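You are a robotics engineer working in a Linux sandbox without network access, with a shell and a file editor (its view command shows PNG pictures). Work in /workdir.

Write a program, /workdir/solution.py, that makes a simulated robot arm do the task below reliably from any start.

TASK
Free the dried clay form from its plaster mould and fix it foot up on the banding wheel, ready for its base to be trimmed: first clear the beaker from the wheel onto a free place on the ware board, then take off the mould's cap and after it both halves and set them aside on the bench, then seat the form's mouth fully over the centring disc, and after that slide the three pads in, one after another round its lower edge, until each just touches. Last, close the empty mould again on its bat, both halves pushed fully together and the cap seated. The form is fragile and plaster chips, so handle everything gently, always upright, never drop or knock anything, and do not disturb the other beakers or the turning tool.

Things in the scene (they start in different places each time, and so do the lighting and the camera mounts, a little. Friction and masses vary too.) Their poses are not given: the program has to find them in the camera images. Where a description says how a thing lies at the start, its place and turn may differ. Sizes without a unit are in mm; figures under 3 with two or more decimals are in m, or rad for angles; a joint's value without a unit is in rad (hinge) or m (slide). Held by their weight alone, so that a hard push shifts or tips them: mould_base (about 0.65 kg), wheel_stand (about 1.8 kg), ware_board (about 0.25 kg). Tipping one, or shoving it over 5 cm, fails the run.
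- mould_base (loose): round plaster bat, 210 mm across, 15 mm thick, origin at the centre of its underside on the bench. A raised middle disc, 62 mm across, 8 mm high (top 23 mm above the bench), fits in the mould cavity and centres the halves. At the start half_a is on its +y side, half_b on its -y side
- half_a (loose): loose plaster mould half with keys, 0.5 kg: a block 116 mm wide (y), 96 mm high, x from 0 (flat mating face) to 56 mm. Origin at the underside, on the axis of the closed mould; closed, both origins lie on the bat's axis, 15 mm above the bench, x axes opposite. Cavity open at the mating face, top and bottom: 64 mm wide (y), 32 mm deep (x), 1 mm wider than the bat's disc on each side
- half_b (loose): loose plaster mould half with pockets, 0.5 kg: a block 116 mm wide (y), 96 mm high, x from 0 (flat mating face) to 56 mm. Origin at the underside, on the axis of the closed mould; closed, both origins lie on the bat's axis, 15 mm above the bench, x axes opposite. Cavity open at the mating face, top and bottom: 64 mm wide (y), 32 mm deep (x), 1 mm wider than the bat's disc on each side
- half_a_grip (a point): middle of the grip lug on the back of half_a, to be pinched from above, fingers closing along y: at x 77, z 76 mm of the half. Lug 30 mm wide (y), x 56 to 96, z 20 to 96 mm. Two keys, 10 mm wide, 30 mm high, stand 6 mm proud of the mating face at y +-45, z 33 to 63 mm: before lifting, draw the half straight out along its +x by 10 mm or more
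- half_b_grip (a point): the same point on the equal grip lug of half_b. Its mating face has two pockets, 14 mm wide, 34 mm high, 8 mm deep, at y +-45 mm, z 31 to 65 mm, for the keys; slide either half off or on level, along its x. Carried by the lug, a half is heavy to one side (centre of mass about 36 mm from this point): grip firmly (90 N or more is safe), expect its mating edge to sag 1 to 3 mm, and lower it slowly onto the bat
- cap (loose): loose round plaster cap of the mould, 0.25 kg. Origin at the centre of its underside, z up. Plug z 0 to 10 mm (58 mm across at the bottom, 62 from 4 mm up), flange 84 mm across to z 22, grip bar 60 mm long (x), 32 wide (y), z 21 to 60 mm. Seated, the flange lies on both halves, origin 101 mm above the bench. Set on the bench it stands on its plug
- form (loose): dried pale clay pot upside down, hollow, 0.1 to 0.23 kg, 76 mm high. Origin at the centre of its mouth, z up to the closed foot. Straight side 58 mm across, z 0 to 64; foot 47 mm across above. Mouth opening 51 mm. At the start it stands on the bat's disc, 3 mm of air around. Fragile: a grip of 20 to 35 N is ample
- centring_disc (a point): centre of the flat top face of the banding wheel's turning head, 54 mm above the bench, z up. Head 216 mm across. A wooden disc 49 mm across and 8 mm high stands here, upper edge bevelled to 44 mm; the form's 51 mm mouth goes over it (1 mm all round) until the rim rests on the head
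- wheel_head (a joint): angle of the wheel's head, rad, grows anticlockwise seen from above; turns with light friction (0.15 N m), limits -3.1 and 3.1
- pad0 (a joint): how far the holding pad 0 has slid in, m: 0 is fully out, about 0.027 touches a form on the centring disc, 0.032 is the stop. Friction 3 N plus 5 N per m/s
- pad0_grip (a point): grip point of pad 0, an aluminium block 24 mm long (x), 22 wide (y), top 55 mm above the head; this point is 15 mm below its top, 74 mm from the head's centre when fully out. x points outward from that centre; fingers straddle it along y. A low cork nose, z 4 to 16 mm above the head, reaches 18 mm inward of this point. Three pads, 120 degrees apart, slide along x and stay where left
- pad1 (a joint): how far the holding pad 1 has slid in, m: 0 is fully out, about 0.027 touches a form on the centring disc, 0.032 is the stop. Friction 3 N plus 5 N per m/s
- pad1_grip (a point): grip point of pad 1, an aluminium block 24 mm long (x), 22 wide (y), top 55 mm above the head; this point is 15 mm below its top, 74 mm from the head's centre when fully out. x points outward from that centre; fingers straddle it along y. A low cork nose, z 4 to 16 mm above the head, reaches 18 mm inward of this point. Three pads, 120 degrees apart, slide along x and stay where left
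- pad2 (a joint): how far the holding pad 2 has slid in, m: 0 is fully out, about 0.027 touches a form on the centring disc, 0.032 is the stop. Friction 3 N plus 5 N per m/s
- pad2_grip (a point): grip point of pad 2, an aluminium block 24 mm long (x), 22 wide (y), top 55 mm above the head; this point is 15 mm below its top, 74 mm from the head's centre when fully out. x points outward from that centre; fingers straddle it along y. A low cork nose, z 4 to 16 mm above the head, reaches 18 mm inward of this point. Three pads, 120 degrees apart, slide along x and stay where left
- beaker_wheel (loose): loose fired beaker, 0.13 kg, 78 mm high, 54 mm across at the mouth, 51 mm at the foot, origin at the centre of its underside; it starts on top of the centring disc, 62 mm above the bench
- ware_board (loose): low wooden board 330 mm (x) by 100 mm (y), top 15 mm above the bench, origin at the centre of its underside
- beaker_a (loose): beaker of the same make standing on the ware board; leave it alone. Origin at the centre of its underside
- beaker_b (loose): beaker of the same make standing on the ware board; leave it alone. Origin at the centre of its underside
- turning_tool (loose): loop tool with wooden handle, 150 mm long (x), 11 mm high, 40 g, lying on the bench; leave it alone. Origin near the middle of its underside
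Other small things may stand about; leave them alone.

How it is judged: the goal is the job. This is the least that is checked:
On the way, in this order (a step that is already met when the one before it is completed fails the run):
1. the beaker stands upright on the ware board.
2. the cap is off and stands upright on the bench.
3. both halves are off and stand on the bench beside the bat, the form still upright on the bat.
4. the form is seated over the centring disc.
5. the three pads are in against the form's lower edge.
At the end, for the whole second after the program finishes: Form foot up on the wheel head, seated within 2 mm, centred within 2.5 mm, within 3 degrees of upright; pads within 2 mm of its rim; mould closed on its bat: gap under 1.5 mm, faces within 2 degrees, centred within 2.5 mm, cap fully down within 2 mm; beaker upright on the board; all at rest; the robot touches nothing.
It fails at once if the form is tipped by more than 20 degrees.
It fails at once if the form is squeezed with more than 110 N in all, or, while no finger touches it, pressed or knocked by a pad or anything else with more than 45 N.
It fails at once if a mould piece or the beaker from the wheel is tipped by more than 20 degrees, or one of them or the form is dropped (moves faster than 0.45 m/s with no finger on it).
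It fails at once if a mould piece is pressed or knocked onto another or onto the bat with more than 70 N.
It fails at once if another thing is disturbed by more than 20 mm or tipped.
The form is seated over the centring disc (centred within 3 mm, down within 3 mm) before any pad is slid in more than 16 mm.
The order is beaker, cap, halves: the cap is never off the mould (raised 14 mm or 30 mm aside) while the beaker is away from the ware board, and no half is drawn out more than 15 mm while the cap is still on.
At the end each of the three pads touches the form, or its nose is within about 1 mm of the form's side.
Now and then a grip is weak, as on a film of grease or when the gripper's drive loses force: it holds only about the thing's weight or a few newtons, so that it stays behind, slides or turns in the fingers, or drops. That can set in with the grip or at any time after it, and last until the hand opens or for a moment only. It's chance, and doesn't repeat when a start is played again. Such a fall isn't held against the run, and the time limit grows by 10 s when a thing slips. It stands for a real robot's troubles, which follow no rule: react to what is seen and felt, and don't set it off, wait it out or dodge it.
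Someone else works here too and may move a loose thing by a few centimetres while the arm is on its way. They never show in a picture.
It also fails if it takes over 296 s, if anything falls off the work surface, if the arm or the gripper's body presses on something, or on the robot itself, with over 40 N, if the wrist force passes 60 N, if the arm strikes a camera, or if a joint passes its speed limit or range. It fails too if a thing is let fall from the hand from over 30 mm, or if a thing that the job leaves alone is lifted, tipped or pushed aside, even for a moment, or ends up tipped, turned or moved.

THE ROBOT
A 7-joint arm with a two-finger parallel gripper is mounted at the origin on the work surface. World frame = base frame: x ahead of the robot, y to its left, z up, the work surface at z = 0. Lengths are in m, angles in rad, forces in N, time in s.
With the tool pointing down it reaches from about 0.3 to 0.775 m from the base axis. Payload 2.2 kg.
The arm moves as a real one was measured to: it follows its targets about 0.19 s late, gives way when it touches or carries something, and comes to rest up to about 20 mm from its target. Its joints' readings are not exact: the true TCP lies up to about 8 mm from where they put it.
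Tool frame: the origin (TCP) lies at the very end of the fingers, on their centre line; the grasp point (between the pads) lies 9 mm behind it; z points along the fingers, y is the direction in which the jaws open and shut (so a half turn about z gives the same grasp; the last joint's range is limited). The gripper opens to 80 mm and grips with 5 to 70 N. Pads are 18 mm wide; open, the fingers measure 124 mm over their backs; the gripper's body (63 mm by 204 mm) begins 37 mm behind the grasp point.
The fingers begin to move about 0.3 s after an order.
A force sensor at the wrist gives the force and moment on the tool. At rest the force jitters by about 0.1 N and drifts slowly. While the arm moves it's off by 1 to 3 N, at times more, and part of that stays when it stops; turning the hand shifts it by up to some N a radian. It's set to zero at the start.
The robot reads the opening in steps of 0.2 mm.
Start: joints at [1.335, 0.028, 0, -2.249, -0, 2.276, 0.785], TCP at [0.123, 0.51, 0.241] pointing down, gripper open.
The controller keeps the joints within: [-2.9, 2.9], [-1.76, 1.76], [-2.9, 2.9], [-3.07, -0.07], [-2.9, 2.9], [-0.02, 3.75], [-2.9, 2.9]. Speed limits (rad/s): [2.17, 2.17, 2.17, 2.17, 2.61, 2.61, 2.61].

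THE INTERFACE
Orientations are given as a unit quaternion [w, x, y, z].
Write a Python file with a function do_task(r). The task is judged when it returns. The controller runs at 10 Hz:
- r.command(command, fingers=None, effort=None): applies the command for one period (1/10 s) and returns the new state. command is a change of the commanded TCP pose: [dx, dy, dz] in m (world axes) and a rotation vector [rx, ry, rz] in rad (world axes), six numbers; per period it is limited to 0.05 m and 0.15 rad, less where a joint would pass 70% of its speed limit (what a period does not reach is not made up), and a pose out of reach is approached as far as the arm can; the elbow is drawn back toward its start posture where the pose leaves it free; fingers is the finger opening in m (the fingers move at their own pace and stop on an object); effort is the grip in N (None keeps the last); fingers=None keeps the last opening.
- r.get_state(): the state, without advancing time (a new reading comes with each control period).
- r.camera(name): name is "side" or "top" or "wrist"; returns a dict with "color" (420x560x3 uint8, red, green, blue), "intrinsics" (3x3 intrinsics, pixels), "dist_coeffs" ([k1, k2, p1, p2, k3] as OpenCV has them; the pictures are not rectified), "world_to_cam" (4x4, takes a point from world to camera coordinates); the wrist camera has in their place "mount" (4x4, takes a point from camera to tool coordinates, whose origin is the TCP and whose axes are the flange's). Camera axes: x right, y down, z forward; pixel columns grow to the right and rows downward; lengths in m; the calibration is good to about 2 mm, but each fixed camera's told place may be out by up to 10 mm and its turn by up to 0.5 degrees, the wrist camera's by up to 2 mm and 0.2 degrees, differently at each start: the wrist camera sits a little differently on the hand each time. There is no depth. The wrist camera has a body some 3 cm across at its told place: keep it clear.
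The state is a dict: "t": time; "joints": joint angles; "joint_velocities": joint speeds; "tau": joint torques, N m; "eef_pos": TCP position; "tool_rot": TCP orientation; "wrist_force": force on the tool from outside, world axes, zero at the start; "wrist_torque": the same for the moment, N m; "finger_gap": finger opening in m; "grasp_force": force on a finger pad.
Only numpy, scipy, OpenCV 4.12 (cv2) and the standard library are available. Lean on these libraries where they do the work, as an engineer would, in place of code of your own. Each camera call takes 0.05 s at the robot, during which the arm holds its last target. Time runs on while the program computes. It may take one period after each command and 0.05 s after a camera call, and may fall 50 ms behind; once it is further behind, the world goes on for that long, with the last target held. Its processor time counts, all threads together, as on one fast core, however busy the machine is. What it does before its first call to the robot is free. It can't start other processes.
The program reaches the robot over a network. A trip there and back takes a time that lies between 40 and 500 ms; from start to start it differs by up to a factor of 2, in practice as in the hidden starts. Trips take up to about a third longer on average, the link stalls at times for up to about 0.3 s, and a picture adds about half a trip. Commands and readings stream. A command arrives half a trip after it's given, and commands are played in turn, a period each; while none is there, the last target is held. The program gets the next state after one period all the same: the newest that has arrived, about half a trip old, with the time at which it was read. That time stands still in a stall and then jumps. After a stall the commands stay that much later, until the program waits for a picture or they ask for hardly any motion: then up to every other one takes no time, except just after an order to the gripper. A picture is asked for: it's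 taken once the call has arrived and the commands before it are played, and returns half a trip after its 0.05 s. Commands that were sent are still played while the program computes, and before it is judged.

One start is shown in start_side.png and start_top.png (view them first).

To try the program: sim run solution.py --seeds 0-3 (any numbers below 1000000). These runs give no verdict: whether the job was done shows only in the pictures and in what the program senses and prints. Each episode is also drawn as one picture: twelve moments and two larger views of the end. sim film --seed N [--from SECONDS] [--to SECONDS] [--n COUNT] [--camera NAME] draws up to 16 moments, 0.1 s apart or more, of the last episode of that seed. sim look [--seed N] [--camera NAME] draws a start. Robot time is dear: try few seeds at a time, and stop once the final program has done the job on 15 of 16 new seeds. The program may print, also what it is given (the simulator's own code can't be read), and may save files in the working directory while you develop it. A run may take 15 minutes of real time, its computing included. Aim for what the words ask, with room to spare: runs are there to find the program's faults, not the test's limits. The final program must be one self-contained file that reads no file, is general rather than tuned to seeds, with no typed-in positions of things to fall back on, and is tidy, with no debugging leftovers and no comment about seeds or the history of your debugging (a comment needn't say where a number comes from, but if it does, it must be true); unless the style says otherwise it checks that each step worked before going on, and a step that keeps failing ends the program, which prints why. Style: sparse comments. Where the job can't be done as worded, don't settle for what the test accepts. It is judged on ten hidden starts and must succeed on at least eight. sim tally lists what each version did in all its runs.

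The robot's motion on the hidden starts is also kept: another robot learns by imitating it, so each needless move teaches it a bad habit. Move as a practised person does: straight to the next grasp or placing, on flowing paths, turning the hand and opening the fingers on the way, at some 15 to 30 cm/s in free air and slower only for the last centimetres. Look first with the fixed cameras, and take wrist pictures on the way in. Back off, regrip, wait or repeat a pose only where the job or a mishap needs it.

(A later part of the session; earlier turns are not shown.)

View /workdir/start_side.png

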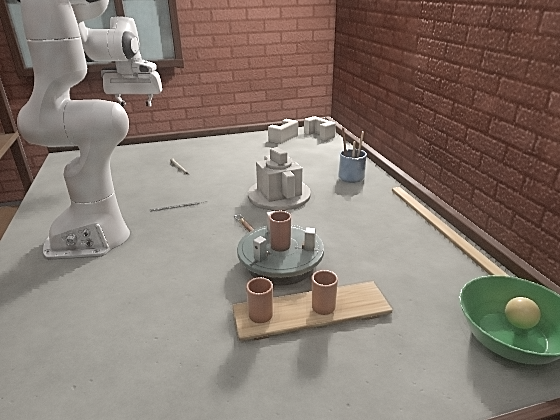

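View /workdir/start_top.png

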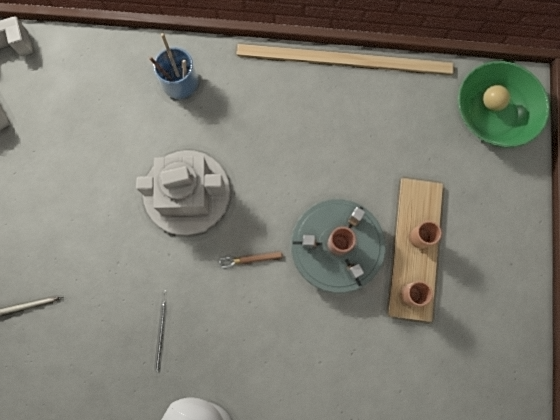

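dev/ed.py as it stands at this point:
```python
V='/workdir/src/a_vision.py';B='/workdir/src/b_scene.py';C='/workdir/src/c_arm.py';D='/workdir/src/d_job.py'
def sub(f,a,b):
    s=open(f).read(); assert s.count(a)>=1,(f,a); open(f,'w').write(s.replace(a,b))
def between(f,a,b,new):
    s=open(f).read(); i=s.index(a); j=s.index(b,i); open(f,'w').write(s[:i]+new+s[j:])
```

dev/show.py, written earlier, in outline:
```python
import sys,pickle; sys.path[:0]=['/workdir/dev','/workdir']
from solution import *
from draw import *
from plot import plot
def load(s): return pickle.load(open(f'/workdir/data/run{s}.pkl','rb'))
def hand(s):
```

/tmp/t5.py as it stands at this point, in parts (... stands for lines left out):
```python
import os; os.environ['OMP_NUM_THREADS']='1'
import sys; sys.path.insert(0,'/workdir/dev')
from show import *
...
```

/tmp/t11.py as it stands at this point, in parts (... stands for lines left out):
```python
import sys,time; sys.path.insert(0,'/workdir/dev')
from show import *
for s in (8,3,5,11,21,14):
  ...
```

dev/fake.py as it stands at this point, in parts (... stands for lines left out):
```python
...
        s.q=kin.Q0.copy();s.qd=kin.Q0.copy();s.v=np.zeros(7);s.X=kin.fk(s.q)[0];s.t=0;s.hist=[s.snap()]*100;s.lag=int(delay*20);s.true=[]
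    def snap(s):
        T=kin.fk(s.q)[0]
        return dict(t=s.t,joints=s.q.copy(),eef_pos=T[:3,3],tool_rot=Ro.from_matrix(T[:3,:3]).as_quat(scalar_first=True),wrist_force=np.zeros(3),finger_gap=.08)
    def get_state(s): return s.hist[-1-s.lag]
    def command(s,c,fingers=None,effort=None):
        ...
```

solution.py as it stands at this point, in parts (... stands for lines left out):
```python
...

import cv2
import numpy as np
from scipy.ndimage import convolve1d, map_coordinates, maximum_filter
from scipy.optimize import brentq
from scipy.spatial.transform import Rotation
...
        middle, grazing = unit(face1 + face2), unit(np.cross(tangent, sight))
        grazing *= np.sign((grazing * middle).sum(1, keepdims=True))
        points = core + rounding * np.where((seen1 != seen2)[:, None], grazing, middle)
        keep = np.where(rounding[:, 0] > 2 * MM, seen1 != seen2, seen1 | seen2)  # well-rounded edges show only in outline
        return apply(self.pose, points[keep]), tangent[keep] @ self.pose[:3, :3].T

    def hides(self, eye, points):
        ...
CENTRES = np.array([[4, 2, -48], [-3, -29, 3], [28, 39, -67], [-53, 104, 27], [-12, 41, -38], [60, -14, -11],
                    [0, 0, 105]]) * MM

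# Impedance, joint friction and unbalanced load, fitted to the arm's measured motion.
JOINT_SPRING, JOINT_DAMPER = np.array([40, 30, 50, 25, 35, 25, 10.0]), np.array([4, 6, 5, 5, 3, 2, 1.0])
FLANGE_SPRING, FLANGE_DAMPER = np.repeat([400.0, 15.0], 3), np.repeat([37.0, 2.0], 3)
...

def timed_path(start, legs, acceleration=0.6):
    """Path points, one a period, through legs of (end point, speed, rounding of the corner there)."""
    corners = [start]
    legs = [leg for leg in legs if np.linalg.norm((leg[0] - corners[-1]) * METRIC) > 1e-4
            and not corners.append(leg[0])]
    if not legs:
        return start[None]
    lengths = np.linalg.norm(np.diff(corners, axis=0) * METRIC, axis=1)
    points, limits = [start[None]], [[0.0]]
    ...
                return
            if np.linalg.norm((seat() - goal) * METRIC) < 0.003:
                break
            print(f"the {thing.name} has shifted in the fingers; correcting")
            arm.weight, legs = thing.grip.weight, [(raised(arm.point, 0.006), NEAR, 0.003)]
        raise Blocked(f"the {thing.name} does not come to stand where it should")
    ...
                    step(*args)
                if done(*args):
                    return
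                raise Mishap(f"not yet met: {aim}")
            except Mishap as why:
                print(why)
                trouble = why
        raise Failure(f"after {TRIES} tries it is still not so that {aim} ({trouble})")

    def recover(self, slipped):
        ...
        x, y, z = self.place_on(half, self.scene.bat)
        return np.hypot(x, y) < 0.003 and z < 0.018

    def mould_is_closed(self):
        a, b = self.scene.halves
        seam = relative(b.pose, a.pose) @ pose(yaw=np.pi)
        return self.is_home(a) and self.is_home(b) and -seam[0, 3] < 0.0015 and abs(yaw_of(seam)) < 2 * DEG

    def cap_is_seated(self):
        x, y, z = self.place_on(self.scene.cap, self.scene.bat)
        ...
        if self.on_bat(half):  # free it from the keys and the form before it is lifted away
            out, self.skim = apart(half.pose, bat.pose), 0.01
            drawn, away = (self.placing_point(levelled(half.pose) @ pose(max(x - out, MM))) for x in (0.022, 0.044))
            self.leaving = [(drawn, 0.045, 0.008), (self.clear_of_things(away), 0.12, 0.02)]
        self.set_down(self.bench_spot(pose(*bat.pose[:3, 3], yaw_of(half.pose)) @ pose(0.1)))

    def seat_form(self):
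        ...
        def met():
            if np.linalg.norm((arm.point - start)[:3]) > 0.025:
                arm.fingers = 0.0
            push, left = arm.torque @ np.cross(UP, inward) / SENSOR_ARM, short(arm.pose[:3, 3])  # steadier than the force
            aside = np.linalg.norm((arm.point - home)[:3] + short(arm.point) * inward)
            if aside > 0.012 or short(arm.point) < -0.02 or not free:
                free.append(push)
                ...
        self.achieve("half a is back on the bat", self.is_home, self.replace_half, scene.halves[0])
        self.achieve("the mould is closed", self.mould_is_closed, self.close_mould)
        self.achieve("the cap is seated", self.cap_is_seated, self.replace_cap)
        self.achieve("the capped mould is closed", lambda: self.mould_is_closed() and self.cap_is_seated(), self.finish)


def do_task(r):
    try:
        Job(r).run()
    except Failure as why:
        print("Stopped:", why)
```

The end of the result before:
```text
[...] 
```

```bash
cd /workdir && sed -n 1,330p src/d_job.py; awk 'length>120 {print FILENAME": "FNR": "length}' src/*.py; python3 -m pyflakes solution.py
```

```text


# ---------------------------------------------------------------- the job

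FAST, CARRY, NEAR, TOUCH = 0.28, 0.22, 0.09, 0.016  # m/s
SIDE_ROOM, HEAD_ROOM = 0.017, 0.022
WRIST_RANGE = (-1.9, 3.55)  # hand yaw relative to the direction from the base
TIP = 0.0088  # from the TCP to the side of the fingertips
PAD_CENTRE = np.array([0, 0, 0.009])
PAD_STROKE, PAD_FRICTION = 0.027, 3.0
SENSOR_ARM = 0.2  # lever of a sideways push at the fingertips, as the wrist sensor has it
TRIES = 5


def raised(point, height):
    return point + [0, 0, height, 0, 0, 0]


def block_gaps(points, blocks, obstacles):
    """Level distance and headroom between obstacle points and each block of the hand at each path point."""
    points, obstacles = np.float32(points), np.float32(obstacles)
    dx, dy = obstacles[:, 0] - points[:, :1], obstacles[:, 1] - points[:, 1:2]
    c, s = np.cos(points[:, 5:]), np.sin(points[:, 5:])
    x, y = c * dx + s * dy, c * dy - s * dx
    for cx, cy, hx, hy, radius, bottom in np.float32(blocks):
        out_x, out_y = np.maximum(abs(x - cx) - hx, 0), np.maximum(abs(y - cy) - hy, 0)
        yield np.sqrt(out_x ** 2 + out_y ** 2) - radius, points[:, 2:3] + bottom - obstacles[:, 2]


def slip_moves():
    """Ways in which a thing can slide and turn between the pads, in the hand's frame."""
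    moves = []
    for pitch in np.radians(np.arange(-54, 54.1, 3)):
        turn = moved(pose(*PAD_CENTRE), [0, 0, 0, 0, pitch, 0]) @ pose(*-PAD_CENTRE)
        moves += [pose(x * MM, 0, z * MM) @ turn for x in np.arange(-10, 11, 2.5) for z in np.arange(-22.5, 3, 2.5)]
    return np.array(moves)


SLIPS = slip_moves()


class Job:
    def __init__(self, robot):
        self.scene = Scene()
        self.robot, self.arm = robot, Arm(robot)
        self.held, self.in_hand = None, np.eye(4)
        self.stood_at, self.bound_for = np.eye(4), np.eye(4)
        self.unloaded = None  # the empty hand's readings, while those of the load are being watched
        self.skim = 0.0  # how much closer than the hand the load may pass over things
        self.lost = set()  # things whose pose is in doubt
        self.leaving = []  # legs that free the hand before its next journey
        self.mount_fix, self.seen_from = np.eye(4), np.eye(4)
        self.sightings = Counter()
        self.bench, self.mould_yaw = 0.0, 0.0

    # ------------------------------------------------------------ looking

    def survey(self):
        """Find the things from above, and the wrist camera's true place from the fingertips it sees."""
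        top, wrist = self.robot.camera("top"), self.robot.camera("wrist")
        self.scene.survey(View(top, np.linalg.inv(top["world_to_cam"]), []))
        self.mould_yaw = yaw_of(self.scene.halves[0].pose)
        view, tips = View(wrist, np.array(wrist["mount"]), []), make_fingertip_marks(self.arm.gap)
        starts = [pose(0, y * MM, z * MM) for y, z in product((-1.5, 0, 1.5), (-2, 0, 2))]
        if view.fit_from(tips, starts, spread(2, 2, 0, 0)) > 0.6:
            self.mount_fix = np.linalg.inv(tips.pose)

    def see(self):
        shot, self.seen_from = self.arm.photograph()
        fingers = make_fingers(self.arm.gap)
        fingers.pose = self.seen_from @ FLIP
        if self.held:
            self.held.pose = self.seen_from @ self.in_hand
        near = [t for t in self.scene.things if apart(t.pose, fingers.pose) < 0.3 and t not in self.lost]
        return View(shot, fingers.pose @ self.mount_fix @ shot["mount"], [fingers, *near])

    def locate(self, view, things, riders=(), span=0.055, turn=0.3, z=4.0, tilt=0.4):
        """Find things that stand together; the riders are moved with them."""
        first, turning = things[0], any(t.turn for t in things)
        before = {thing: thing.pose for thing in (*things, *riders)}

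        def place_all(T):
            for thing in before:
                thing.pose = T @ relative(before[thing], before[first])

        place_all(levelled(first.pose))
        view.blockers = [t for t in view.blockers if t not in riders]
        view.find(things, span, turn * turning, spread(20, z, tilt, 6 * turning))
        view.blockers += riders
        place_all(first.pose)
        found = view.fit(things, spread(2, z / 2, tilt / 2, turning), (2, 2)) > 0.35
        place_all(first.pose if found else before[first])
        if not found:
            raise Mishap(f"the {first.name} is not seen where it should be")

    def locate_base(self, view, things, riders, span):
        """Find the wheel or the bat, and learn from it how the hand's reading is turned."""
        base, scene, sightings = things[0], self.scene, self.sightings
        before, (z, tilt) = base.pose, (4.0, 0.4) if sightings[base] < 2 else (0.1, 0.2)
        self.locate(view, things, riders, span, 6 * span, z, tilt)
        sightings[base] += 1
        turn = np.cross(base.pose[:3, 2], UP) / min(sum(sightings.values()) + 0.5, 5)
        shift, yaw = base.pose[:3, 3] - before[:3, 3], wrap(yaw_of(before) - yaw_of(base.pose))
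        if sightings[base] == 1 and np.linalg.norm(shift) < 0.028 and abs(yaw) < 6 * DEG:
            turn[2] = yaw / len(sightings)
            scene.clutter += shift
            for thing in scene.things:
                if all(apart(thing.pose, seen.pose) > 0.1 for seen in sightings):
                    thing.pose = moved(thing.pose, shift)
        self.arm.recalibrate(turn)
        fix = moved(self.seen_from, np.r_[0, 0, 0, turn]) @ np.linalg.inv(self.seen_from)
        view.camera, self.seen_from = fix @ view.camera, fix @ self.seen_from
        for thing in {view.blockers[0], *things, *riders, self.held} - {None}:
            thing.pose = fix @ thing.pose

    def standing_on(self, base, radius):
        return [t for t in self.scene.things
                if t not in (base, self.held, *self.lost) and apart(t.pose, base.pose) < radius]

    def slide_of(self, k):
        return relative(self.scene.wheel.pose, self.scene.pads[k].pose)[0, 3]

    def locate_wheel(self, view, span=0.055, slides=()):
        wheel = self.scene.wheel
        self.locate_base(view, [wheel], self.standing_on(wheel, 0.04), span)
        for k, pad in enumerate(self.scene.pads):
            before = pad.pose
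            tried = np.clip(np.r_[self.slide_of(k) + np.array([-4, 0, 4]) * MM, slides], 0, PAD_STROKE)
            starts = [wheel.pose @ pose(yaw=k * THIRD) @ pose(-slide) for slide in tried]
            if view.fit_from(pad, starts, np.array([3 * MM, 0, 0, 0, 0, 0]), (4, 2)) < 0.3:
                pad.pose = before

    def locate_mould(self, view, span=0.055):
        scene, bat = self.scene, self.scene.bat
        stack = self.standing_on(bat, 0.012)
        halves = [t for t in stack if t in scene.halves and self.held not in scene.halves  # too dark to fit then
                  and len(view.outline([t])[0]) > 60]
        shown = stack if stack == [scene.form] else halves
        self.locate_base(view, [bat, *shown], [t for t in stack if t not in shown], span)
        if halves and view.fit([bat], spread(2, 0.1, 0.05, 0), (4, 2, 2)) < 0.3:
            self.locate(view, [bat], z=1.5)
        self.bench = bat.pose[2, 3]
        for half in halves:
            half.pose = pose(*half.pose[:2, 3], self.bench + 0.015, yaw_of(half.pose))
            if view.fit([half], spread(2, 0.3, 0.1, 1.5), (4, 2, 2)) < 0.35:
                self.locate_alone(view, half)

    def locate_support(self, view, thing, span=0.055):
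        if apart(thing.pose, self.scene.wheel.pose) < 0.04:
            self.locate_wheel(view, span)
        elif apart(thing.pose, self.scene.bat.pose) < 0.012:
            self.locate_mould(view, span)

    def locate_alone(self, view, thing):
        try:
            self.locate(view, [thing], turn=0.5, z=2.0, tilt=8 if tilt_of(thing.pose) > 3 * DEG else 0.4)
        except Mishap:
            self.lost.add(thing)
            raise
        if thing is self.scene.cap:
            starts = [thing.pose @ pose(yaw=yaw) for yaw in np.radians([-24, -16, -8, 0, 8, 16, 24])]
            view.fit_from(thing, starts, spread(2, 1, 0.2))

    def search(self, thing):
        """Look from higher up for a thing that has got away, on any surface it may stand on."""
        scene = self.scene
        goal = self.hand_point(pose(*thing.pose[:2, 3], self.bench + 0.22, self.arm.point[5]) @ pose(0.02))
        goal[:2] *= np.clip(np.linalg.norm(goal[:2]), REACH[0], REACH[1] - 0.04) / np.linalg.norm(goal[:2])
        self.travel(goal, thing.grip.opening)
        view, last, trials = self.see(), thing.pose, []
        twins = scene.ware if thing is scene.beaker else [t for t in scene.halves if thing in scene.halves]

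        def distinct():
            centre = pose(thing.grip.centre)
            return all(t is thing or apart(t.pose @ centre, thing.pose @ centre) > 0.04 for t in twins)

        for height in (0.0, 0.018, 0.057) + (0.103,) * (thing is scene.cap):
            thing.pose = pose(*last[:2, 3], self.bench + height, yaw_of(last))
            score = view.find([thing], 0.12, min(thing.turn / 2, 0.8), spread(20, 6, 4, 8 * bool(thing.turn)), 4, distinct)
            trials.append((score, thing.pose))
        score, thing.pose = max(trials, key=lambda trial: trial[0])
        if score < 0.42 or tilt_of(thing.pose) > 20 * DEG:
            thing.pose = last
            raise Mishap(f"the {thing.name} is nowhere to be seen standing upright")
        self.lost.remove(thing)

    def measure_in_hand(self, view):
        """Update how the held thing sits in the fingers; returns how far it has slid and turned."""
        thing, before, hand = self.held, self.in_hand, self.seen_from
        errors = np.array([1.5 * MM, 0.3 * MM, 1.5 * MM, 0.1 * DEG, 1.5 * DEG, 0.1 * DEG])
        pivot = apply(np.linalg.inv(before), PAD_CENTRE)
        starts = view.likeliest(thing, hand @ SLIPS @ np.linalg.inv(hand), 3)
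        thing.pose = hand @ before
        kept = view.fit([thing], errors, pivot=pivot) + 0.15, thing.pose
        score, thing.pose = max(kept, (view.fit_from(thing, starts, errors, pivot=pivot), thing.pose),
                                key=lambda trial: trial[0])
        if score < 0.45:
            thing.pose = hand @ before
            return np.inf, np.inf
        self.in_hand = relative(thing.pose, hand)
        return np.linalg.norm(apply(self.in_hand, pivot) - PAD_CENTRE), tilt_of(relative(self.in_hand, before))

    def look_with_load(self):
        view = self.see()
        self.measure_in_hand(view)
        if -self.in_hand[2, 3] > self.held.grip.z + 0.014 or tilt_of(self.in_hand) > 8 * DEG:
            raise Slip(f"the {self.held.name} has slipped in the fingers")
        return view

    # ------------------------------------------------------------ planning

    def blocks(self, opening):
        """The hand and its load as rounded blocks: centre x and y, half sizes, radius, underside."""
        blocks = [[0, 0, TIP, opening / 2 + 0.015, 0, 0], [0, 0, 0.011, opening / 2 + 0.027, 0, 0.018],
                  [0, 0, 0.032, 0.102, 0, 0.046], [0.084, -0.009, 0, 0, 0.02, 0.075]]
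        for solid in self.held.solids if self.held else ():
            x, y, z = apply(self.in_hand, solid.block[[0, 1, 5]])
            blocks.append([x, y, *solid.block[2:5], z + self.skim])
        return np.array(blocks)

    def obstacles(self, points, ignored):
        """The highest point in each centimetre square near the path points."""
        found = np.vstack([self.scene.clutter] + [apply(t.pose, t.hull) for t in self.scene.things
                                                  if t not in (self.held, ignored)])
        low, high = points[:, :2].min(0) - 0.17, points[:, :2].max(0) + 0.17
        found = found[((found[:, :2] > low) & (found[:, :2] < high)).all(1)]
        found = found[np.argsort(-found[:, 2])]
        cells = np.floor(found[:, :2] / 0.01) @ (1, 1000)
        return np.vstack([found[np.unique(cells, return_index=True)[1]], np.zeros(3)])

    def safe_height(self, points, opening):
        blocks = self.blocks(opening)
        height = np.full(len(points), self.bench - blocks[:, 5].min())
        for distance, headroom in block_gaps(points, blocks, self.obstacles(points, None)):
            height = np.maximum(height, points[:, 2] - np.where(distance < SIDE_ROOM, headroom, 1).min(1))
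        return height + HEAD_ROOM

    def room(self, points, ignored=None):
        gaps = block_gaps(points, self.blocks(self.held.grip.opening), self.obstacles(points, ignored))
        return np.min([np.maximum(distance, 2.2 * headroom).min(1) for distance, headroom in gaps], axis=0)

    def clear_of_things(self, point):
        return raised(point, max(self.safe_height(point[None], self.arm.gap)[0] - point[2], 0))

    def route(self, start, goal, opening=0.0):
        """Legs of a taut path over whatever stands between two points."""
        count = int(np.linalg.norm(((goal - start) * METRIC)[[0, 1, 5]]) / 0.008) + 2
        points, speed = np.linspace(start, goal, count), CARRY if self.held else FAST
        heights = np.maximum(self.safe_height(points, max(opening, self.arm.gap)), points[:, 2])
        rounding = 0.04
        if self.held and np.linalg.norm((as_pose(start) @ self.in_hand - self.stood_at)[:3, 3]) < 0.004:
            # Straight up at first, so that a thing which stays behind is not dragged over.
            straight = start[2] + 0.7 * self.held.grip_depth
            heights[0] = max(heights[0], straight + 0.018)
            rounding = heights[0] - straight
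        points[:, 2], legs, k = heights, [], 0
        while k < count - 1:
            legs.append((points[k], speed, 0.04 if k else rounding))
            slopes = (heights[k + 1:] - heights[k]) / np.arange(1, count - k)
            k += np.nonzero(slopes > slopes.max() - 1e-5)[0][-1] + 1
        return legs + [(points[-1], speed, 0.04), (goal, speed, 0.02)]

    def hand_point(self, T, period=2 * np.pi, near=None):
        """Path point for a hand pose; of the yaws a period apart, the nearest that the wrist allows."""
        near = self.arm.point[5] if near is None else near
        point = as_point(T, near)
        yaws = point[5] + np.arange(-3, 4) * period
        turned = yaws - np.arctan2(point[1], point[0])
        point[5] = yaws[np.argmin(abs(yaws - near) + 10 * ((turned < WRIST_RANGE[0]) | (turned > WRIST_RANGE[1])))]
        return point

    def placing_point(self, T):
        return self.hand_point(T @ np.linalg.inv(self.in_hand))

    def bench_spot(self, wish):
        """Path point that stands the held thing on free bench, as near as may be to the wished pose."""
        wish = pose(*wish[:2, 3], self.bench, yaw_of(wish))
        offsets = np.array(list(product(np.arange(-0.3, 0.301, 0.012), repeat=2)))
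        offsets = offsets[np.argsort(np.linalg.norm(offsets, axis=1))]
        points = self.placing_point(wish) + np.pad(offsets, ((0, 0), (0, 4)))
        radius = np.linalg.norm(points[:, :2], axis=1)
        free = (radius > REACH[0]) & (radius < REACH[1] - 0.045)
        for base in (self.scene.bat, self.scene.wheel, self.scene.board):
            from_base = (wish @ pose(self.held.grip.centre) - base.pose)[:2, 3]
            free &= np.linalg.norm(from_base + offsets, axis=1) > 0.15
        for batch in np.array_split(points[free], 20):
            fits = self.room(batch) > 0.025
            if fits.any():
                return batch[fits.argmax()]
        raise Failure(f"there is no free place on the bench for the {self.held.name}")

    def board_spot(self, yaws):
        """Path point that stands the beaker on the best free place of the ware board."""
        board = self.scene.board
        local = np.array(list(product(np.arange(-124, 125, 4), (-18, -9, 0, 9, 18), [15]))) * MM
        spots = apply(board.pose, local)
        spacing = np.min([np.linalg.norm(spots[:, :2] - t.pose[:2, 3], axis=1) for t in self.scene.ware], axis=0)
        stretch = np.maximum(np.linalg.norm(spots[:, :2], axis=1) - REACH[1], 0)
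        merit = (np.minimum(spacing, 0.09) - 0.4 * abs(local[:, 1]) - 100 * stretch ** 2
                 - 0.05 * np.linalg.norm(spots[:, :2] - self.arm.point[:2], axis=1))
        best = np.argsort(-merit)[:8]
        points = np.array([self.placing_point(pose(*spot, yaw)) for spot in spots[best] for yaw in yaws])
        room = np.minimum(self.room(points, board), 0.025)
        k = np.argmax(room + np.repeat(merit[best], len(yaws)) - 0.005 * abs(points[:, 5] - self.arm.point[5]))
        if room[k] < 0.003:
            raise Failure("there is no free place within reach on the ware board")
        return points[k]

    # ------------------------------------------------------------ moving

    def watch_gap(self):
        if self.arm.gap < self.held.grip.width - 0.004:
            self.arm.weight = 0.0
            raise Slip(f"the {self.held.name} has slipped from the fingers")

    def watch_grip(self, aloft=True):
        arm, thing = self.arm, self.held
        if not thing:
            return
        self.watch_gap()
        if arm.state["grasp_force"] < 0.55 * thing.grip.effort:
            raise Slip(f"the grip on the {thing.name} has gone weak")
        lifted = (arm.pose @ self.in_hand - self.stood_at)[:3, 3]
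        if aloft and self.unloaded is not None and (lifted[2] > 0.008 or np.linalg.norm(lifted) > 0.05):
            weight = self.unloaded[2] - np.mean(list(arm.felt)[-3:], axis=0)[2]
            torque = arm.torque - self.unloaded[3:] + np.cross(arm.pose[:3, :3] @ arm.lever, arm.weight * UP)
            if weight < 0.55 * thing.grip.weight or np.linalg.norm(torque) > 0.4:
                arm.weight = max(weight, 0.0)
                raise Mishap(f"{thing.name} does not hang freely")

src/a_vision.py: 181: 122
src/d_job.py: 179: 123
src/d_job.py: 719: 122
solution.py:11:1: 'scipy.ndimage.map_coordinates' imported but unused
```

```bash
cd /workdir && sed -i 's/wrist_force=np.zeros(3),/wrist_force=np.zeros(3),wrist_torque=np.zeros(3),/' dev/fake.py && python3 - <<'E'
import sys; sys.path.insert(0,'dev')
from ed import *
sub(V,"convolve1d, map_coordinates, maximum_filter","convolve1d, maximum_filter")
sub(V,"        keep = np.where(rounding[:, 0] > 2 * MM, seen1 != seen2, seen1 | seen2)  # well-rounded edges show only in outline\n","        keep = np.where(rounding[:, 0] > 2 * MM, seen1 != seen2, seen1 | seen2)  # blunt edges show only in outline\n")
sub(C,"# Impedance, joint friction and unbalanced load, fitted to the arm's measured motion.","# The arm's impedance, joint friction and unbalanced load.")
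sub(C,'''    corners = [start]
    legs = [leg for leg in legs if np.linalg.norm((leg[0] - corners[-1]) * METRIC) > 1e-4
            and not corners.append(leg[0])]
    if not legs:
''','''    corners, asked, legs = [start], legs, []
    for leg in asked:
        if np.linalg.norm((leg[0] - corners[-1]) * METRIC) > 1e-4:
            corners.append(leg[0])
            legs.append(leg)
    if not legs:
''')
sub(D,"PAD_CENTRE","GRASP_POINT")
sub(D,"abs(yaw) < 6 * DEG:","abs(yaw) < 4 * DEG:  # else it was moved")
sub(D,"    def locate_base(self, view, things, riders, span):\n        \"\"\"Find the wheel or the bat, and learn from it how the hand's reading is turned.\"\"\"","    def locate_base(self, view, things, riders, span):\n        \"\"\"Find the wheel or the bat, and learn from it how the top camera and the hand's reading are out.\"\"\"")
sub(D,'''            score = view.find([thing], 0.12, min(thing.turn / 2, 0.8), spread(20, 6, 4, 8 * bool(thing.turn)), 4, distinct)
            trials.append((score, thing.pose))
''','''            errors = spread(20, 6, 4, 8 * bool(thing.turn))
            trials.append((view.find([thing], 0.12, min(thing.turn / 2, 0.8), errors, 4, distinct), thing.pose))
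''')
sub(D,'''            push, left = arm.torque @ np.cross(UP, inward) / SENSOR_ARM, short(arm.pose[:3, 3])  # steadier than the force
''','''            push = arm.torque @ np.cross(UP, inward) / SENSOR_ARM  # steadier than the force reading
            left = short(arm.pose[:3, 3])
''')
sub(D,'''        halves = [t for t in stack if t in scene.halves and self.held not in scene.halves  # too dark to fit then
                  and len(view.outline([t])[0]) > 60]
''','''        halves = [t for t in stack if t in scene.halves and len(view.outline([t])[0]) > 60]
        if self.held in scene.halves:
            halves = []  # the one in the hand shades the other
''')
sub(D,'''    def mould_is_closed(self):
        a, b = self.scene.halves
        seam = relative(b.pose, a.pose) @ pose(yaw=np.pi)
        return self.is_home(a) and self.is_home(b) and -seam[0, 3] < 0.0015 and abs(yaw_of(seam)) < 2 * DEG
''','''    def seam(self):
        """Gap and angle between the mating faces."""
        a, b = self.scene.halves
        T = relative(b.pose, a.pose) @ pose(yaw=np.pi)
        return max(-T[0, 3], 0.0), abs(yaw_of(T))

    def mould_is_closed(self):
        gap, angle = self.seam()
        return all(map(self.is_home, self.scene.halves)) and gap < 0.0015 and angle < 2 * DEG
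''')
sub(D,'''self.cap_is_seated(), self.finish)
''','''self.cap_is_seated(), self.finish)
        gap, angle = self.seam()
        print(f"Done. As seen: form {apart(scene.form.pose, scene.wheel.pose) / MM:.1f} mm off centre, "
              f"mould {max(apart(half.pose, scene.bat.pose) for half in scene.halves) / MM:.1f} mm off centre, "
              f"seam {gap / MM:.1f} mm and {angle / DEG:.1f} degrees.")
''')
sub(D,"                print(why)\n","                print(f\"Mishap: {why}.\")\n")
sub(D,'''raise Mishap(f"not yet met: {aim}")''','''raise Mishap(f"the check that {aim} has failed")''')
sub(D,'''raise Failure(f"after {TRIES} tries it is still not so that {aim} ({trouble})")''','''raise Failure(f"{TRIES} tries have not brought it about that {aim}; in the last, {trouble}")''')
sub(D,'''print(f"the {thing.name} has shifted in the fingers; correcting")''','''print(f"Mishap: the {thing.name} has shifted in the fingers.")''')
sub(D,'''f"{thing.name} does not hang freely"''','''f"the {thing.name} does not hang freely"''')
sub(D,'''print("Stopped:", why)''','''print(f"Stopped: {why}.")''')
E
cat src/a_vision.py src/b_scene.py src/c_arm.py src/d_job.py > solution.py; awk 'length>120 {print FILENAME": "FNR": "length}' src/*.py; python3 -m pyflakes solution.py; python3 /tmp/t12.py; sed -n '330,$p' src/d_job.py
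```

```text
 0 bw334 aker d178 r661 top130 | sp 91 y  0 | cap d188 r469 top135 | lf a d126 r650 top 25 | lf b d167 r635 top 32
 1 bw457 aker d214 r639 top 95 | sp 94 y  0 | cap d206 r470 top135 | lf a d135 r671 top 32 | lf b d126 r636 top 32
 2 bw322 aker d264 r671 top130 | sp105 y -0 | cap d199 r455 top135 | lf a d126 r626 top 25 | lf b d286 r451 top 64
 3 bw348 aker d192 r636 top130 | sp 99 y  0 | cap d206 r375 top135 | lf a d136 r575 top 25 | lf b d193 r645 top 32
 4 bw319 aker d242 r648 top130 | sp 95 y  0 | cap d181 r468 top135 | lf a d126 r636 top 25 | lf b d203 r681 top 32
 5 bw322 aker d262 r639 top130 | sp 77 y  0 | cap d204 r462 top135 | lf a d136 r658 top 25 | lf b d173 r637 top 32
 6 bw363 aker d191 r711 top130 | sp 90 y  0 | cap d207 r426 top135 | lf a d136 r626 top 25 | lf b d136 r542 top 25
 7 bw459 aker d173 r700 top130 | sp 91 y  0 | cap d196 r514 top135 | lf a d136 r682 top 25 | lf b d232 r530 top 32
 8 bw296 aker d218 r653 top130 | sp118 y  0 | cap d212 r367 top135 | lf a d136 r561 top 25 | lf b d217 r720 top 32
 9 bw297 aker d264 r632 top130 | sp 82 y -0 | cap d207 r443 top135 | lf a d136 r642 top 25 | lf b d193 r713 top 32
10 bw266 aker d230 r597 top130 | sp106 y  0 | cap d197 r526 top135 | lf a d136 r697 top 25 | lf b d202 r412 top109
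11 bw328 aker d179 r739 top 95 | sp116 y -0 | cap d196 r391 top135 | lf a d126 r579 top 25 | lf b d195 r627 top 32
12 bw386 aker d248 r653 top130 | sp 89 y  0 | cap d196 r546 top135 | lf a d136 r712 top 25 | lf b d157 r608 top 32
13 bw311 aker d255 r644 top130 | sp 91 y  0 | cap d203 r511 top135 | lf a d136 r692 top 25 | lf b d173 r691 top 32
14 bw321 aker d274 r769 top130 | sp 77 y 18 | cap d206 r455 top135 | lf a d129 r629 top 25 | lf b d168 r704 top 32
15 bw319 aker d301 r606 top130 | sp 88 y  0 | cap d183 r554 top135 | lf a d135 r718 top 25 | lf b d173 r710 top 32
16 bw343 aker d201 r765 top130 | sp 86 y 18 | cap d206 r416 top135 | lf a d136 r599 top 25 | lf b d176 r646 top 32
17 bw251 aker d260 r597 top130 | sp 95 y  0 | cap d215 r393 top135 | lf a d136 r587 top 25 | lf b d221 r713 top 94
18 bw369 aker d209 r739 top130 | sp115 y  0 | cap d197 r520 top135 | lf a d126 r692 top 25 | lf b d176 r659 top 32
19 bw357 aker d219 r762 top130 | sp118 y  0 | cap d197 r501 top135 | lf a d126 r675 top 25 | lf b d175 r641 top 32
20 bw281 aker d250 r627 top130 | sp 86 y  0 | cap d212 r449 top135 | lf a d136 r644 top 25 | lf b d418 r440 top120
21 bw300 aker d307 r718 top130 | sp116 y -0 | cap d199 r567 top135 | lf a d134 r715 top 25 | lf b d189 r420 top 32
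22 bw324 aker d281 r615 top130 | sp 95 y  0 | cap d206 r408 top135 | lf a d136 r608 top 25 | lf b d299 r450 top 64
23 bw378 aker d220 r634 top 95 | sp 99 y  0 | cap d197 r551 top135 | lf a d134 r710 top 25 | lf b d187 r412 top 98
                raise Mishap(f"the {thing.name} does not hang freely")

    def move(self, legs, opening=None, limit=14.0, near_end=None):
        """Move in free air; the fingers go to `opening` once the hand has left its starting place."""
        arm = self.arm
        start, usual = arm.point, arm.force

        def bumped():
            self.watch_grip()
            if opening is not None and np.linalg.norm((arm.point - start)[:3]) > 0.05:
                arm.fingers = opening
            return np.linalg.norm(arm.force - usual) > limit

        if arm.follow(legs, bumped, near_end):
            arm.rest_here(arm.weight)
            raise Mishap("the hand has met something on its way")
        if opening is not None:
            arm.fingers = opening

    def journey(self, goal, opening=0.0):
        first, self.leaving = self.leaving, []
        return first + self.route(first[-1][0] if first else self.arm.point, goal, opening)

    def travel(self, goal, opening=None):
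        self.move(self.journey(goal, opening or 0.0), opening)

    def carry(self, place, height):
        """Bring the load over its place, given as a path point, and look."""
        self.bound_for = as_pose(place) @ self.in_hand
        self.travel(self.clear_of_things(raised(place, height)))
        return self.look_with_load()

    def await_opening(self, gap):
        for _ in range(25):
            if self.arm.gap > gap:
                return
            self.arm.hold()
        raise Mishap("the fingers do not open")

    def open_fingers(self, gap):
        self.arm.fingers, self.arm.blocked = gap, FREE
        self.await_opening(gap - 0.012)

    def close_on(self, thing, goal):
        """Come down round the thing and grip it; returns the force and torque on the empty hand."""
        arm, grip, gaps = self.arm, thing.grip, []

        def close():
            arm.fingers, arm.effort = 0.0, grip.effort

        self.await_opening(grip.opening - 0.004)
        self.move([(raised(goal, thing.grip_depth + 0.01), 0.15, 0.012), (goal, NEAR, 0)], limit=7.0, near_end=close)
        arm.blocked, unloaded = HELD, arm.usual()
        for _ in range(20):
            arm.hold()
            gaps.append(arm.gap)
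            stopped = len(gaps) > 5 and gaps[-6] < min(arm.gap + 0.5 * MM, grip.opening - 0.005)
            if stopped or arm.state["grasp_force"] > 0.6 * grip.effort:
                break
        arm.rest_here()
        arm.blocked = FREE
        if abs(arm.gap - grip.width) > 0.004 or arm.state["grasp_force"] < 0.6 * grip.effort:
            raise Mishap(f"the fingers have no firm hold on the {thing.name}")
        return unloaded

    def pick(self, thing, yaw=None):
        arm, grip = self.arm, thing.grip
        if self.held is thing:
            return
        if self.held:
            self.set_down(self.bench_spot(self.held.pose))
        if thing in self.lost:
            self.search(thing)

        def grasp():
            centre = apply(thing.pose, np.array([grip.x, 0, grip.z]))
            return self.hand_point(pose(*centre, yaw_of(thing.pose) if thing.turn else arm.point[5]), np.pi, yaw)

        for _ in range(2):
            self.travel(self.clear_of_things(raised(grasp(), thing.grip_depth + 0.04)), grip.opening)
            view = self.see()
            self.locate_support(view, thing)
            self.locate_alone(view, thing)
            if np.linalg.norm((grasp() - arm.point)[:2]) < 0.025:
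                break
        try:
            unloaded = self.close_on(thing, grasp())
        except Mishap:
            self.open_fingers(grip.opening)
            raise

        # The pads centre the thing and square it to themselves; only its slide and pitch between them remain.
        seen = relative(thing.pose, arm.pose)
        turn = np.pi * np.round(yaw_of(seen) / np.pi) if thing.turn else 0.0
        pitch = np.arctan2(seen[0, 2], seen[2, 2]) if tilt_of(seen) > 2 * DEG else 0.0
        self.held, self.in_hand = thing, moved(pose(seen[0, 3], 0, seen[2, 3], turn), [0, 0, 0, 0, pitch, 0])
        self.stood_at = self.bound_for = thing.pose = arm.pose @ self.in_hand
        self.unloaded, self.skim = unloaded if thing in self.scene.halves else None, 0.0
        arm.weight, arm.lever = grip.weight, apply(self.in_hand, np.array([grip.centre, 0, 0]))

    def touch_down(self, goal, legs=(), slow=0.009, press=2.0, watch=True):
        """Lower the load until it stands; returns how far above the goal that is."""
        arm, hanging = self.arm, []

        def landed():
            off = arm.point - goal
            low = len(hanging) > 4 and np.linalg.norm(off[:2]) < 0.006 and off[2] < slow + 0.002
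            if watch:
                self.watch_grip(not low)
            else:
                self.watch_gap()
            if not low:
                hanging.append(arm.force[2])
                return np.linalg.norm(arm.force - arm.usual()[:3]) > 10
            if watch and off[2] < 0.002:
                arm.blocked = HELD[[2]]
            return arm.force[2] - np.median(hanging[-5:]) > press

        arm.blocked, depth = (FREE, 0.025) if watch else (HELD, 0.012)
        touched = arm.follow([*legs, (raised(goal, slow), NEAR, 0.004), (raised(goal, -depth), TOUCH, 0)], landed)
        arm.rest_here()
        arm.blocked = HELD
        return arm.point[2] - goal[2] if touched else -np.inf

    def land(self, seat, legs=(), slow=0.009, press=2.0, tolerance=0.006):
        """Stand the load at seat(), allowing for its having slid or turned in the fingers meanwhile."""
        arm, thing = self.arm, self.held
        for _ in range(2):
            goal = seat()
            self.bound_for = as_pose(goal) @ self.in_hand
            stands = abs(self.touch_down(goal, legs, slow, press)) < tolerance
            if not stands:
                self.look_with_load()
                stands = np.linalg.norm((seat() - arm.point) * METRIC) < tolerance
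            if stands:
                self.stood_at, self.unloaded = arm.pose @ self.in_hand, None
                return
            if np.linalg.norm((seat() - goal) * METRIC) < 0.003:
                break
            print(f"Mishap: the {thing.name} has shifted in the fingers.")
            arm.weight, legs = thing.grip.weight, [(raised(arm.point, 0.006), NEAR, 0.003)]
        raise Blocked(f"the {thing.name} does not come to stand where it should")

    def release(self, standing=None):
        """Let go, and look at the thing as it stands."""
        arm, thing = self.arm, self.held
        thing.pose = levelled(arm.pose @ self.in_hand if standing is None else standing)
        arm.fingers, arm.weight, self.held = min(thing.grip.width + 0.02, 0.08), 0.0, None
        arm.hold(4)
        try:
            view = self.see()
            self.locate_support(view, thing, 0.004)
            if not (thing in self.scene.halves and apart(thing.pose, self.scene.bat.pose) < 0.012):
                starts = [thing.pose @ pose(x * MM) for x in (-2, 0, 2)]
                if view.fit_from(thing, starts, spread(2, 1.5, 0.7, bool(thing.turn))) < 0.35:
                    self.locate_alone(view, thing)
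        except Mishap:
            self.lost.add(thing)
            raise
        finally:
            self.await_opening(thing.grip.width + 0.001)
            arm.blocked = FREE

    def set_down(self, goal):
        place = as_pose(goal) @ self.in_hand
        try:
            self.land(lambda: self.placing_point(place), self.journey(raised(goal, 0.02)), tolerance=0.008)
        except Blocked:
            underneath = apply(self.held.pose, np.array([self.held.grip.centre, 0, 0]))
            self.scene.clutter = np.vstack([self.scene.clutter, underneath])
            raise
        self.release()

    # ------------------------------------------------------------ mishaps

    def achieve(self, aim, done, step, *args):
        """Repeat a step, putting mishaps right in between, until its aim is seen or felt to be met."""
        trouble = None
        for _ in range(TRIES):
            try:
                if trouble:
                    self.recover(isinstance(trouble, Slip))
                if not (trouble and done(*args)):
                    step(*args)
                if done(*args):
                    return
                raise Mishap(f"the check that {aim} has failed")
            except Mishap as why:
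                print(f"Mishap: {why}.")
                trouble = why
        raise Failure(f"{TRIES} tries have not brought it about that {aim}; in the last, {trouble}")

    def recover(self, slipped):
        """Leave the hand empty, or with a load that still sits well."""
        arm, thing = self.arm, self.held
        arm.blocked, arm.pushing, self.unloaded = FREE, np.zeros(3), None
        if not thing:
            return
        self.leaving = []
        slide, turn = self.measure_in_hand(self.see())
        if arm.gap < thing.grip.width - 0.004:
            self.held, arm.weight = None, 0.0
            if apart(thing.pose, self.stood_at) < 0.09:
                thing.pose = self.stood_at
            else:
                thing.pose = as_pose(arm.history[0][0]) @ self.in_hand
                thing.pose[2, 3] = self.bench
            self.lost.add(thing)
            self.open_fingers(thing.grip.opening)
        elif slipped or slide > 0.003 or turn > 3 * DEG:
            arm.blocked, arm.weight = HELD, np.clip(-arm.force[2], 0, thing.grip.weight)
            if thing in self.scene.halves:
                self.lay_half_down()
            else:
                self.put_down()
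        else:
            arm.weight = thing.grip.weight

    def put_down(self):
        """Stand a slipping load on the nearest safe place and let go."""
        arm, hanging = self.arm, self.held.pose
        if np.linalg.norm((hanging - self.stood_at)[:3, 3]) < 0.003:
            return self.release(self.stood_at)
        goals = [self.placing_point(levelled(T)) for T in (self.stood_at, self.bound_for)
                 if T[2, 3] < hanging[2, 3] + 0.003] + [self.bench_spot(hanging)]
        goal = min(goals, key=lambda point: np.linalg.norm(((point - arm.point) * METRIC)[[0, 1, 5]]))
        height = max(arm.point[2] - goal[2], 0)
        if np.linalg.norm((goal - arm.point)[:2]) < 0.006:
            legs = [(raised(goal, height), NEAR, 0.01)]
        else:
            legs, height = self.route(arm.point, raised(goal, 0.025)), 0.025
        self.touch_down(goal, legs, min(height, 0.014), watch=False)
        self.release(as_pose(goal) @ self.in_hand)

    def lay_half_down(self):
        """A slipping half swings in the fingers: never raise it, but stand it on its edge and roll it flat."""
        arm, half, bat = self.arm, self.held, self.scene.bat
        over_bat = apart(half.pose, bat.pose) < 0.095 and half.pose[2, 3] > self.bench + 0.011
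        height, shift = half.pose[2, 3] - self.bench - 0.015 * over_bat, np.zeros(2)

        def pivot():
            return apply(np.linalg.inv(self.in_hand), GRASP_POINT)

        def push_through(positions):
            arm.follow([(np.r_[position, arm.point[3:]], 0.05, 0.01) for position in positions],
                       lambda: np.linalg.norm(arm.force) > 12)
            arm.hold(3)
            arm.rest_here()
            self.measure_in_hand(self.see())

        if not over_bat and apart(half.pose, self.stood_at) > 0.03:
            swung, self.in_hand = self.in_hand, pose(*GRASP_POINT, yaw_of(self.in_hand)) @ pose(*-pivot())
            shift = (as_pose(self.bench_spot(half.pose)) @ self.in_hand - half.pose)[:2, 3]
            self.in_hand = swung
        if height > 0.003 or np.linalg.norm(shift) > 0.003:
            above = arm.point + np.r_[shift, 0, 0, 0, 0]
            self.touch_down(raised(above, -height), [(above, NEAR, 0.01)], np.clip(height, 0, 0.012), watch=False)
            self.measure_in_hand(self.see())
        for effort in (10, 5, 5):
            tilt = tilt_of(half.pose)
            if tilt > 3 * DEG:
                if arm.state["grasp_force"] > 0.55 * half.grip.effort or effort < 10:
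                    arm.effort = effort
                arm.weight = 0.0
                push_through([apply(levelled(half.pose) @ moved(np.eye(4), [0, 0, 0, 0, -share * tilt, 0]), pivot())
                              - GRASP_POINT for share in (0.7, 0.4, 0.0)])
        if over_bat and apart(half.pose, bat.pose) > 0.045:
            safe = pose(*bat.pose[:2, 3], half.pose[2, 3], yaw_of(half.pose)) @ pose(0.035)
            push_through([arm.point[:3] + (safe - half.pose)[:3, 3]])
        self.release()

    # ------------------------------------------------------------ checks

    def place_on(self, thing, base):
        """Where a free, upright thing is known to stand in the base's frame; far away otherwise."""
        if thing is self.held or thing in self.lost or tilt_of(thing.pose) > 3 * DEG:
            return np.ones(3)
        return relative(thing.pose, levelled(base.pose))[:3, 3]

    def beaker_is_on_board(self):
        return (abs(self.place_on(self.scene.beaker, self.scene.board) - 0.015 * UP) < (0.14, 0.028, 0.01)).all()

    def is_aside(self, thing):
        x, y, z = self.place_on(thing, self.scene.bat)
        return np.hypot(x, y) > 0.07 and z < 0.009

    def form_is_seated(self):
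        x, y, z = self.place_on(self.scene.form, self.scene.wheel)
        return np.hypot(x, y) < 0.0025 and z < 0.054 + 0.0035

    def pad_is_in(self, k):
        return self.scene.pads[k] not in self.lost and self.slide_of(k) > PAD_STROKE - MM

    def is_home(self, half):
        x, y, z = self.place_on(half, self.scene.bat)
        return np.hypot(x, y) < 0.003 and z < 0.018

    def seam(self):
        """Gap and angle between the mating faces."""
        a, b = self.scene.halves
        T = relative(b.pose, a.pose) @ pose(yaw=np.pi)
        return max(-T[0, 3], 0.0), abs(yaw_of(T))

    def mould_is_closed(self):
        gap, angle = self.seam()
        return all(map(self.is_home, self.scene.halves)) and gap < 0.0015 and angle < 2 * DEG

    def cap_is_seated(self):
        x, y, z = self.place_on(self.scene.cap, self.scene.bat)
        return np.hypot(x, y) < 0.004 and z < 0.101 + 0.004

    # ------------------------------------------------------------ the steps

    def clear_beaker(self):
        scene = self.scene
        self.pick(scene.beaker)
        view = self.carry(self.board_spot(self.arm.point[5] - np.radians([0, 20, 40, 60, 80, 100])), 0.085)
        self.locate(view.wood_only(), [scene.board], scene.ware, turn=0.15, z=0.05, tilt=0.05)
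        for other in scene.ware:
            before = other.pose
            if len(view.outline([other])[0]) > 80 and view.find([other], 0.03, 0, spread(5, 2, 0, 0)) < 0.55:
                other.pose = before
        self.set_down(self.board_spot([yaw_of(scene.beaker.pose)]))

    def remove_cap(self, cap):
        self.pick(cap)
        mould = pose(*self.scene.bat.pose[:3, 3], self.mould_yaw)
        wish = mould @ pose(0.1, 0.15 * np.sign(np.linalg.inv(mould)[1, 3]))
        self.set_down(self.bench_spot(pose(*wish[:3, 3], yaw_of(self.arm.pose @ self.in_hand))))

    def on_bat(self, half):
        x, y, z = relative(half.pose, self.scene.bat.pose)[:3, 3]
        return half not in self.lost and np.hypot(x, y) < 0.05 and 0.009 < z < 0.021

    def remove_half(self, half):
        bat = self.scene.bat
        self.pick(half, self.mould_yaw)
        if self.on_bat(half):  # free it from the keys and the form before it is lifted away
            out, self.skim = apart(half.pose, bat.pose), 0.01
            drawn, away = (self.placing_point(levelled(half.pose) @ pose(max(x - out, MM))) for x in (0.022, 0.044))
            away = self.clear_of_things(away)
            self.leaving = [(drawn, 0.045, 0.008), (away, 0.12, 0.02)]
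            if away[2] - drawn[2] > 0.025:  # something stands close behind it
                self.leaving.insert(1, (raised(drawn, away[2] - drawn[2] - 0.02), 0.12, 0.015))
        self.set_down(self.bench_spot(pose(*bat.pose[:3, 3], yaw_of(half.pose)) @ pose(0.1)))

    def seat_form(self):
        wheel = self.scene.wheel
        self.pick(self.scene.form)
        near = np.arctan2(wheel.pose[1, 3], wheel.pose[0, 3]) + 0.75
        yaw = near + wrap(yaw_of(wheel.pose) - near, np.pi / 3)  # the fingers come down between the pads

        def seat():
            return self.placing_point(pose(*apply(wheel.pose, 0.054 * UP), yaw))

        self.locate_wheel(self.carry(seat(), 0.08))
        self.bound_for = as_pose(seat()) @ self.in_hand
        self.move([(raised(seat(), 0.06), 0.15, 0.015), (raised(seat(), 0.018), 0.15, 0)])
        self.locate_wheel(self.look_with_load(), 0.01)
        self.land(seat, slow=0.012, press=3.0, tolerance=0.004)
        self.release()

    def way_to_pad(self, above):
        """From behind the last pad round the form, or else over whatever is in the way."""
        arm, centre = self.arm, self.scene.wheel.pose[:2, 3]
        if not self.leaving:
            return self.route(arm.point, above)
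        back, self.leaving = self.leaving[0], []
        up = arm.point + [*0.012 * unit(arm.point[:2] - centre), 0.028, 0, 0, 0]
        middle = (up + above) / 2
        middle[:2] = centre + 0.095 * unit(middle[:2] - centre)
        return [back, (up, FAST, 0.015), (middle, FAST, 0.04), (above, FAST, 0.015)]

    def slide_pad(self, k):
        """Push a pad in with the closed fingertips until the form is felt behind it."""
        scene, arm, pad = self.scene, self.arm, self.scene.pads[k]
        if pad in self.lost:
            over = self.hand_point(pad.pose @ pose(0.06, 0, 0.19), np.pi)
            self.travel(as_point(as_pose(over) @ pose(-0.05), over[5]), 0.0)
            self.locate_wheel(self.see(), slides=np.arange(0, 0.03, 0.004))
        self.lost.add(pad)
        frame = levelled(scene.wheel.pose) @ pose(yaw=k * THIRD)
        inward, stroke = -frame[:3, 0], PAD_STROKE - self.slide_of(k)

        def at(short):
            return self.hand_point(frame @ pose(0.086 - PAD_STROKE + TIP + short, 0, 0.096), np.pi)

        start, home, behind, free, sliding = arm.point, at(0), at(stroke + 0.012), [], []

        def short(point):
            return (home[:3] - point[:3]) @ inward

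        def met():
            if np.linalg.norm((arm.point - start)[:3]) > 0.025:
                arm.fingers = 0.0
            push = arm.torque @ np.cross(UP, inward) / SENSOR_ARM  # steadier than the force reading
            left = short(arm.pose[:3, 3])
            aside = np.linalg.norm((arm.point - home)[:3] + short(arm.point) * inward)
            if aside > 0.012 or short(arm.point) < -0.02 or not free:
                free.append(push)
                return np.linalg.norm(arm.force - arm.usual()[:3]) > 8
            if short(arm.point) < stroke + 0.002:
                arm.blocked, arm.pushing = np.array([np.r_[inward, 0, 0, 0], HELD[2]]), PAD_FRICTION * inward
            push -= np.median(free[-8:])
            friction = np.median(sliding) if len(sliding) > 2 else PAD_FRICTION + 0.4
            if left > 0.005 and push > 0.8 * PAD_FRICTION:
                sliding.append(push)
            return push > friction + (0.9 if left < 0.005 else 4) or left < -0.005

        arm.effort = 20
        legs = [*self.way_to_pad(raised(behind, 0.028)), (behind, 0.12, 0.008), (at(min(stroke, 0.003)), 0.04, 0.002),
                (at(-0.014), 0.009, 0)]
        touched = arm.follow(legs, met)
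        arm.rest_here()
        arm.blocked = FREE
        self.leaving = [(raised(arm.point, 0.004) - np.r_[0.007 * inward, 0, 0, 0], NEAR, 0.004)]
        if not touched or abs(short(arm.point)) > 0.005 or np.linalg.norm((arm.point - home)[:3]) > 0.008:
            raise Mishap(f"pad {k} is not felt against the form")
        self.lost.remove(pad)
        pad.pose = frame @ pose(-PAD_STROKE)

    def replace_half(self, half):
        scene, arm = self.scene, self.arm
        other = scene.halves[half is scene.halves[0]]
        self.pick(half, self.mould_yaw)
        second = self.is_home(other)

        def at(x):
            yaw = yaw_of(other.pose) + np.pi if second else self.mould_yaw + np.pi * (half is scene.halves[1])
            return self.placing_point(pose(*apply(scene.bat.pose, 0.015 * UP), yaw) @ pose(x))

        def level(x):
            return np.r_[at(x)[:2], arm.point[2], at(x)[3:]]

        if self.on_bat(half):
            self.unloaded = None
            self.move([(level(0.01), 0.03, 0)])
        else:
            self.locate_mould(self.carry(at(0.036), 0.02))
            self.land(lambda: at(0.016), [(raised(at(0.018), 0.014), NEAR, 0.005)], tolerance=0.005)
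        self.locate_mould(self.look_with_load(), 0.004)
        home, usual = at(0), arm.force
        inward = unit((home - at(0.01))[:3])
        arm.blocked, arm.weight = np.array([np.r_[inward, 0, 0, 0], HELD[2]]), 0.6 * half.grip.weight

        def short():
            return (home[:3] - arm.pose[:3, 3]) @ inward

        def met():
            self.watch_grip()
            return short() < -0.5 * MM or (usual - arm.force) @ inward > 6

        arm.follow([(level(0.005), 0.025, 0.002), (level(-0.015), 0.01, 0)], met)
        arm.hold(2)
        arm.rest_here()
        arm.blocked = HELD
        self.release()
        if second and self.is_home(half):  # where they met, it has pushed the other half along
            other.pose = other.pose @ pose(max(relative(half.pose, other.pose)[0, 3], 0))

    def close_mould(self):
        a, b = self.scene.halves
        self.replace_half(b if self.is_home(a) else a)

    def replace_cap(self):
        scene = self.scene
        if not self.mould_is_closed():
            self.achieve("the mould is closed", self.mould_is_closed, self.close_mould)
        self.pick(scene.cap)
        yaw = yaw_of(scene.cap.pose)

        def seat():
            return self.placing_point(pose(*np.mean([apply(h.pose, 0.086 * UP) for h in scene.halves], axis=0), yaw))

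        self.locate_mould(self.carry(seat(), 0.035))
        if not all(map(self.is_home, scene.halves)):
            raise Mishap("a half has left its place")
        self.land(seat, slow=0.013, press=3.0, tolerance=0.004)
        self.release()

    def withdraw(self):
        """Leave the mould, and look at it once more on the way out."""
        back = pose(*apply(self.scene.bat.pose, 0.2 * UP), self.arm.point[5]) @ pose(-0.05)
        self.travel(self.hand_point(back))
        self.locate_mould(self.see(), 0.01)

    def finish(self):
        if not self.mould_is_closed():
            self.close_mould()
        elif not self.cap_is_seated():
            self.replace_cap()
        self.withdraw()

    def run(self):
        scene = self.scene
        self.survey()
        self.achieve("the beaker stands on the ware board", self.beaker_is_on_board, self.clear_beaker)
        self.achieve("the cap stands on the bench", self.is_aside, self.remove_cap, scene.cap)
        for half in scene.halves:
            self.achieve(f"{half.name} stands on the bench", self.is_aside, self.remove_half, half)
        self.achieve("the form is seated", self.form_is_seated, self.seat_form)
        for yaw in self.arm.point[5] + np.radians([0, 60, 120]):
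            k = np.argmin([abs(wrap(yaw_of(pad.pose) - yaw, np.pi)) for pad in scene.pads])
            self.achieve(f"pad {k} touches the form", self.pad_is_in, self.slide_pad, k)
        self.achieve("half a is back on the bat", self.is_home, self.replace_half, scene.halves[0])
        self.achieve("the mould is closed", self.mould_is_closed, self.close_mould)
        self.achieve("the cap is seated", self.cap_is_seated, self.replace_cap)
        self.achieve("the capped mould is closed", lambda: self.mould_is_closed() and self.cap_is_seated(), self.finish)
        gap, angle = self.seam()
        print(f"Done. As seen: form {apart(scene.form.pose, scene.wheel.pose) / MM:.1f} mm off centre, "
              f"mould {max(apart(half.pose, scene.bat.pose) for half in scene.halves) / MM:.1f} mm off centre, "
              f"seam {gap / MM:.1f} mm and {angle / DEG:.1f} degrees.")


def do_task(r):
    try:
        Job(r).run()
    except Failure as why:
        print(f"Stopped: {why}.")
```

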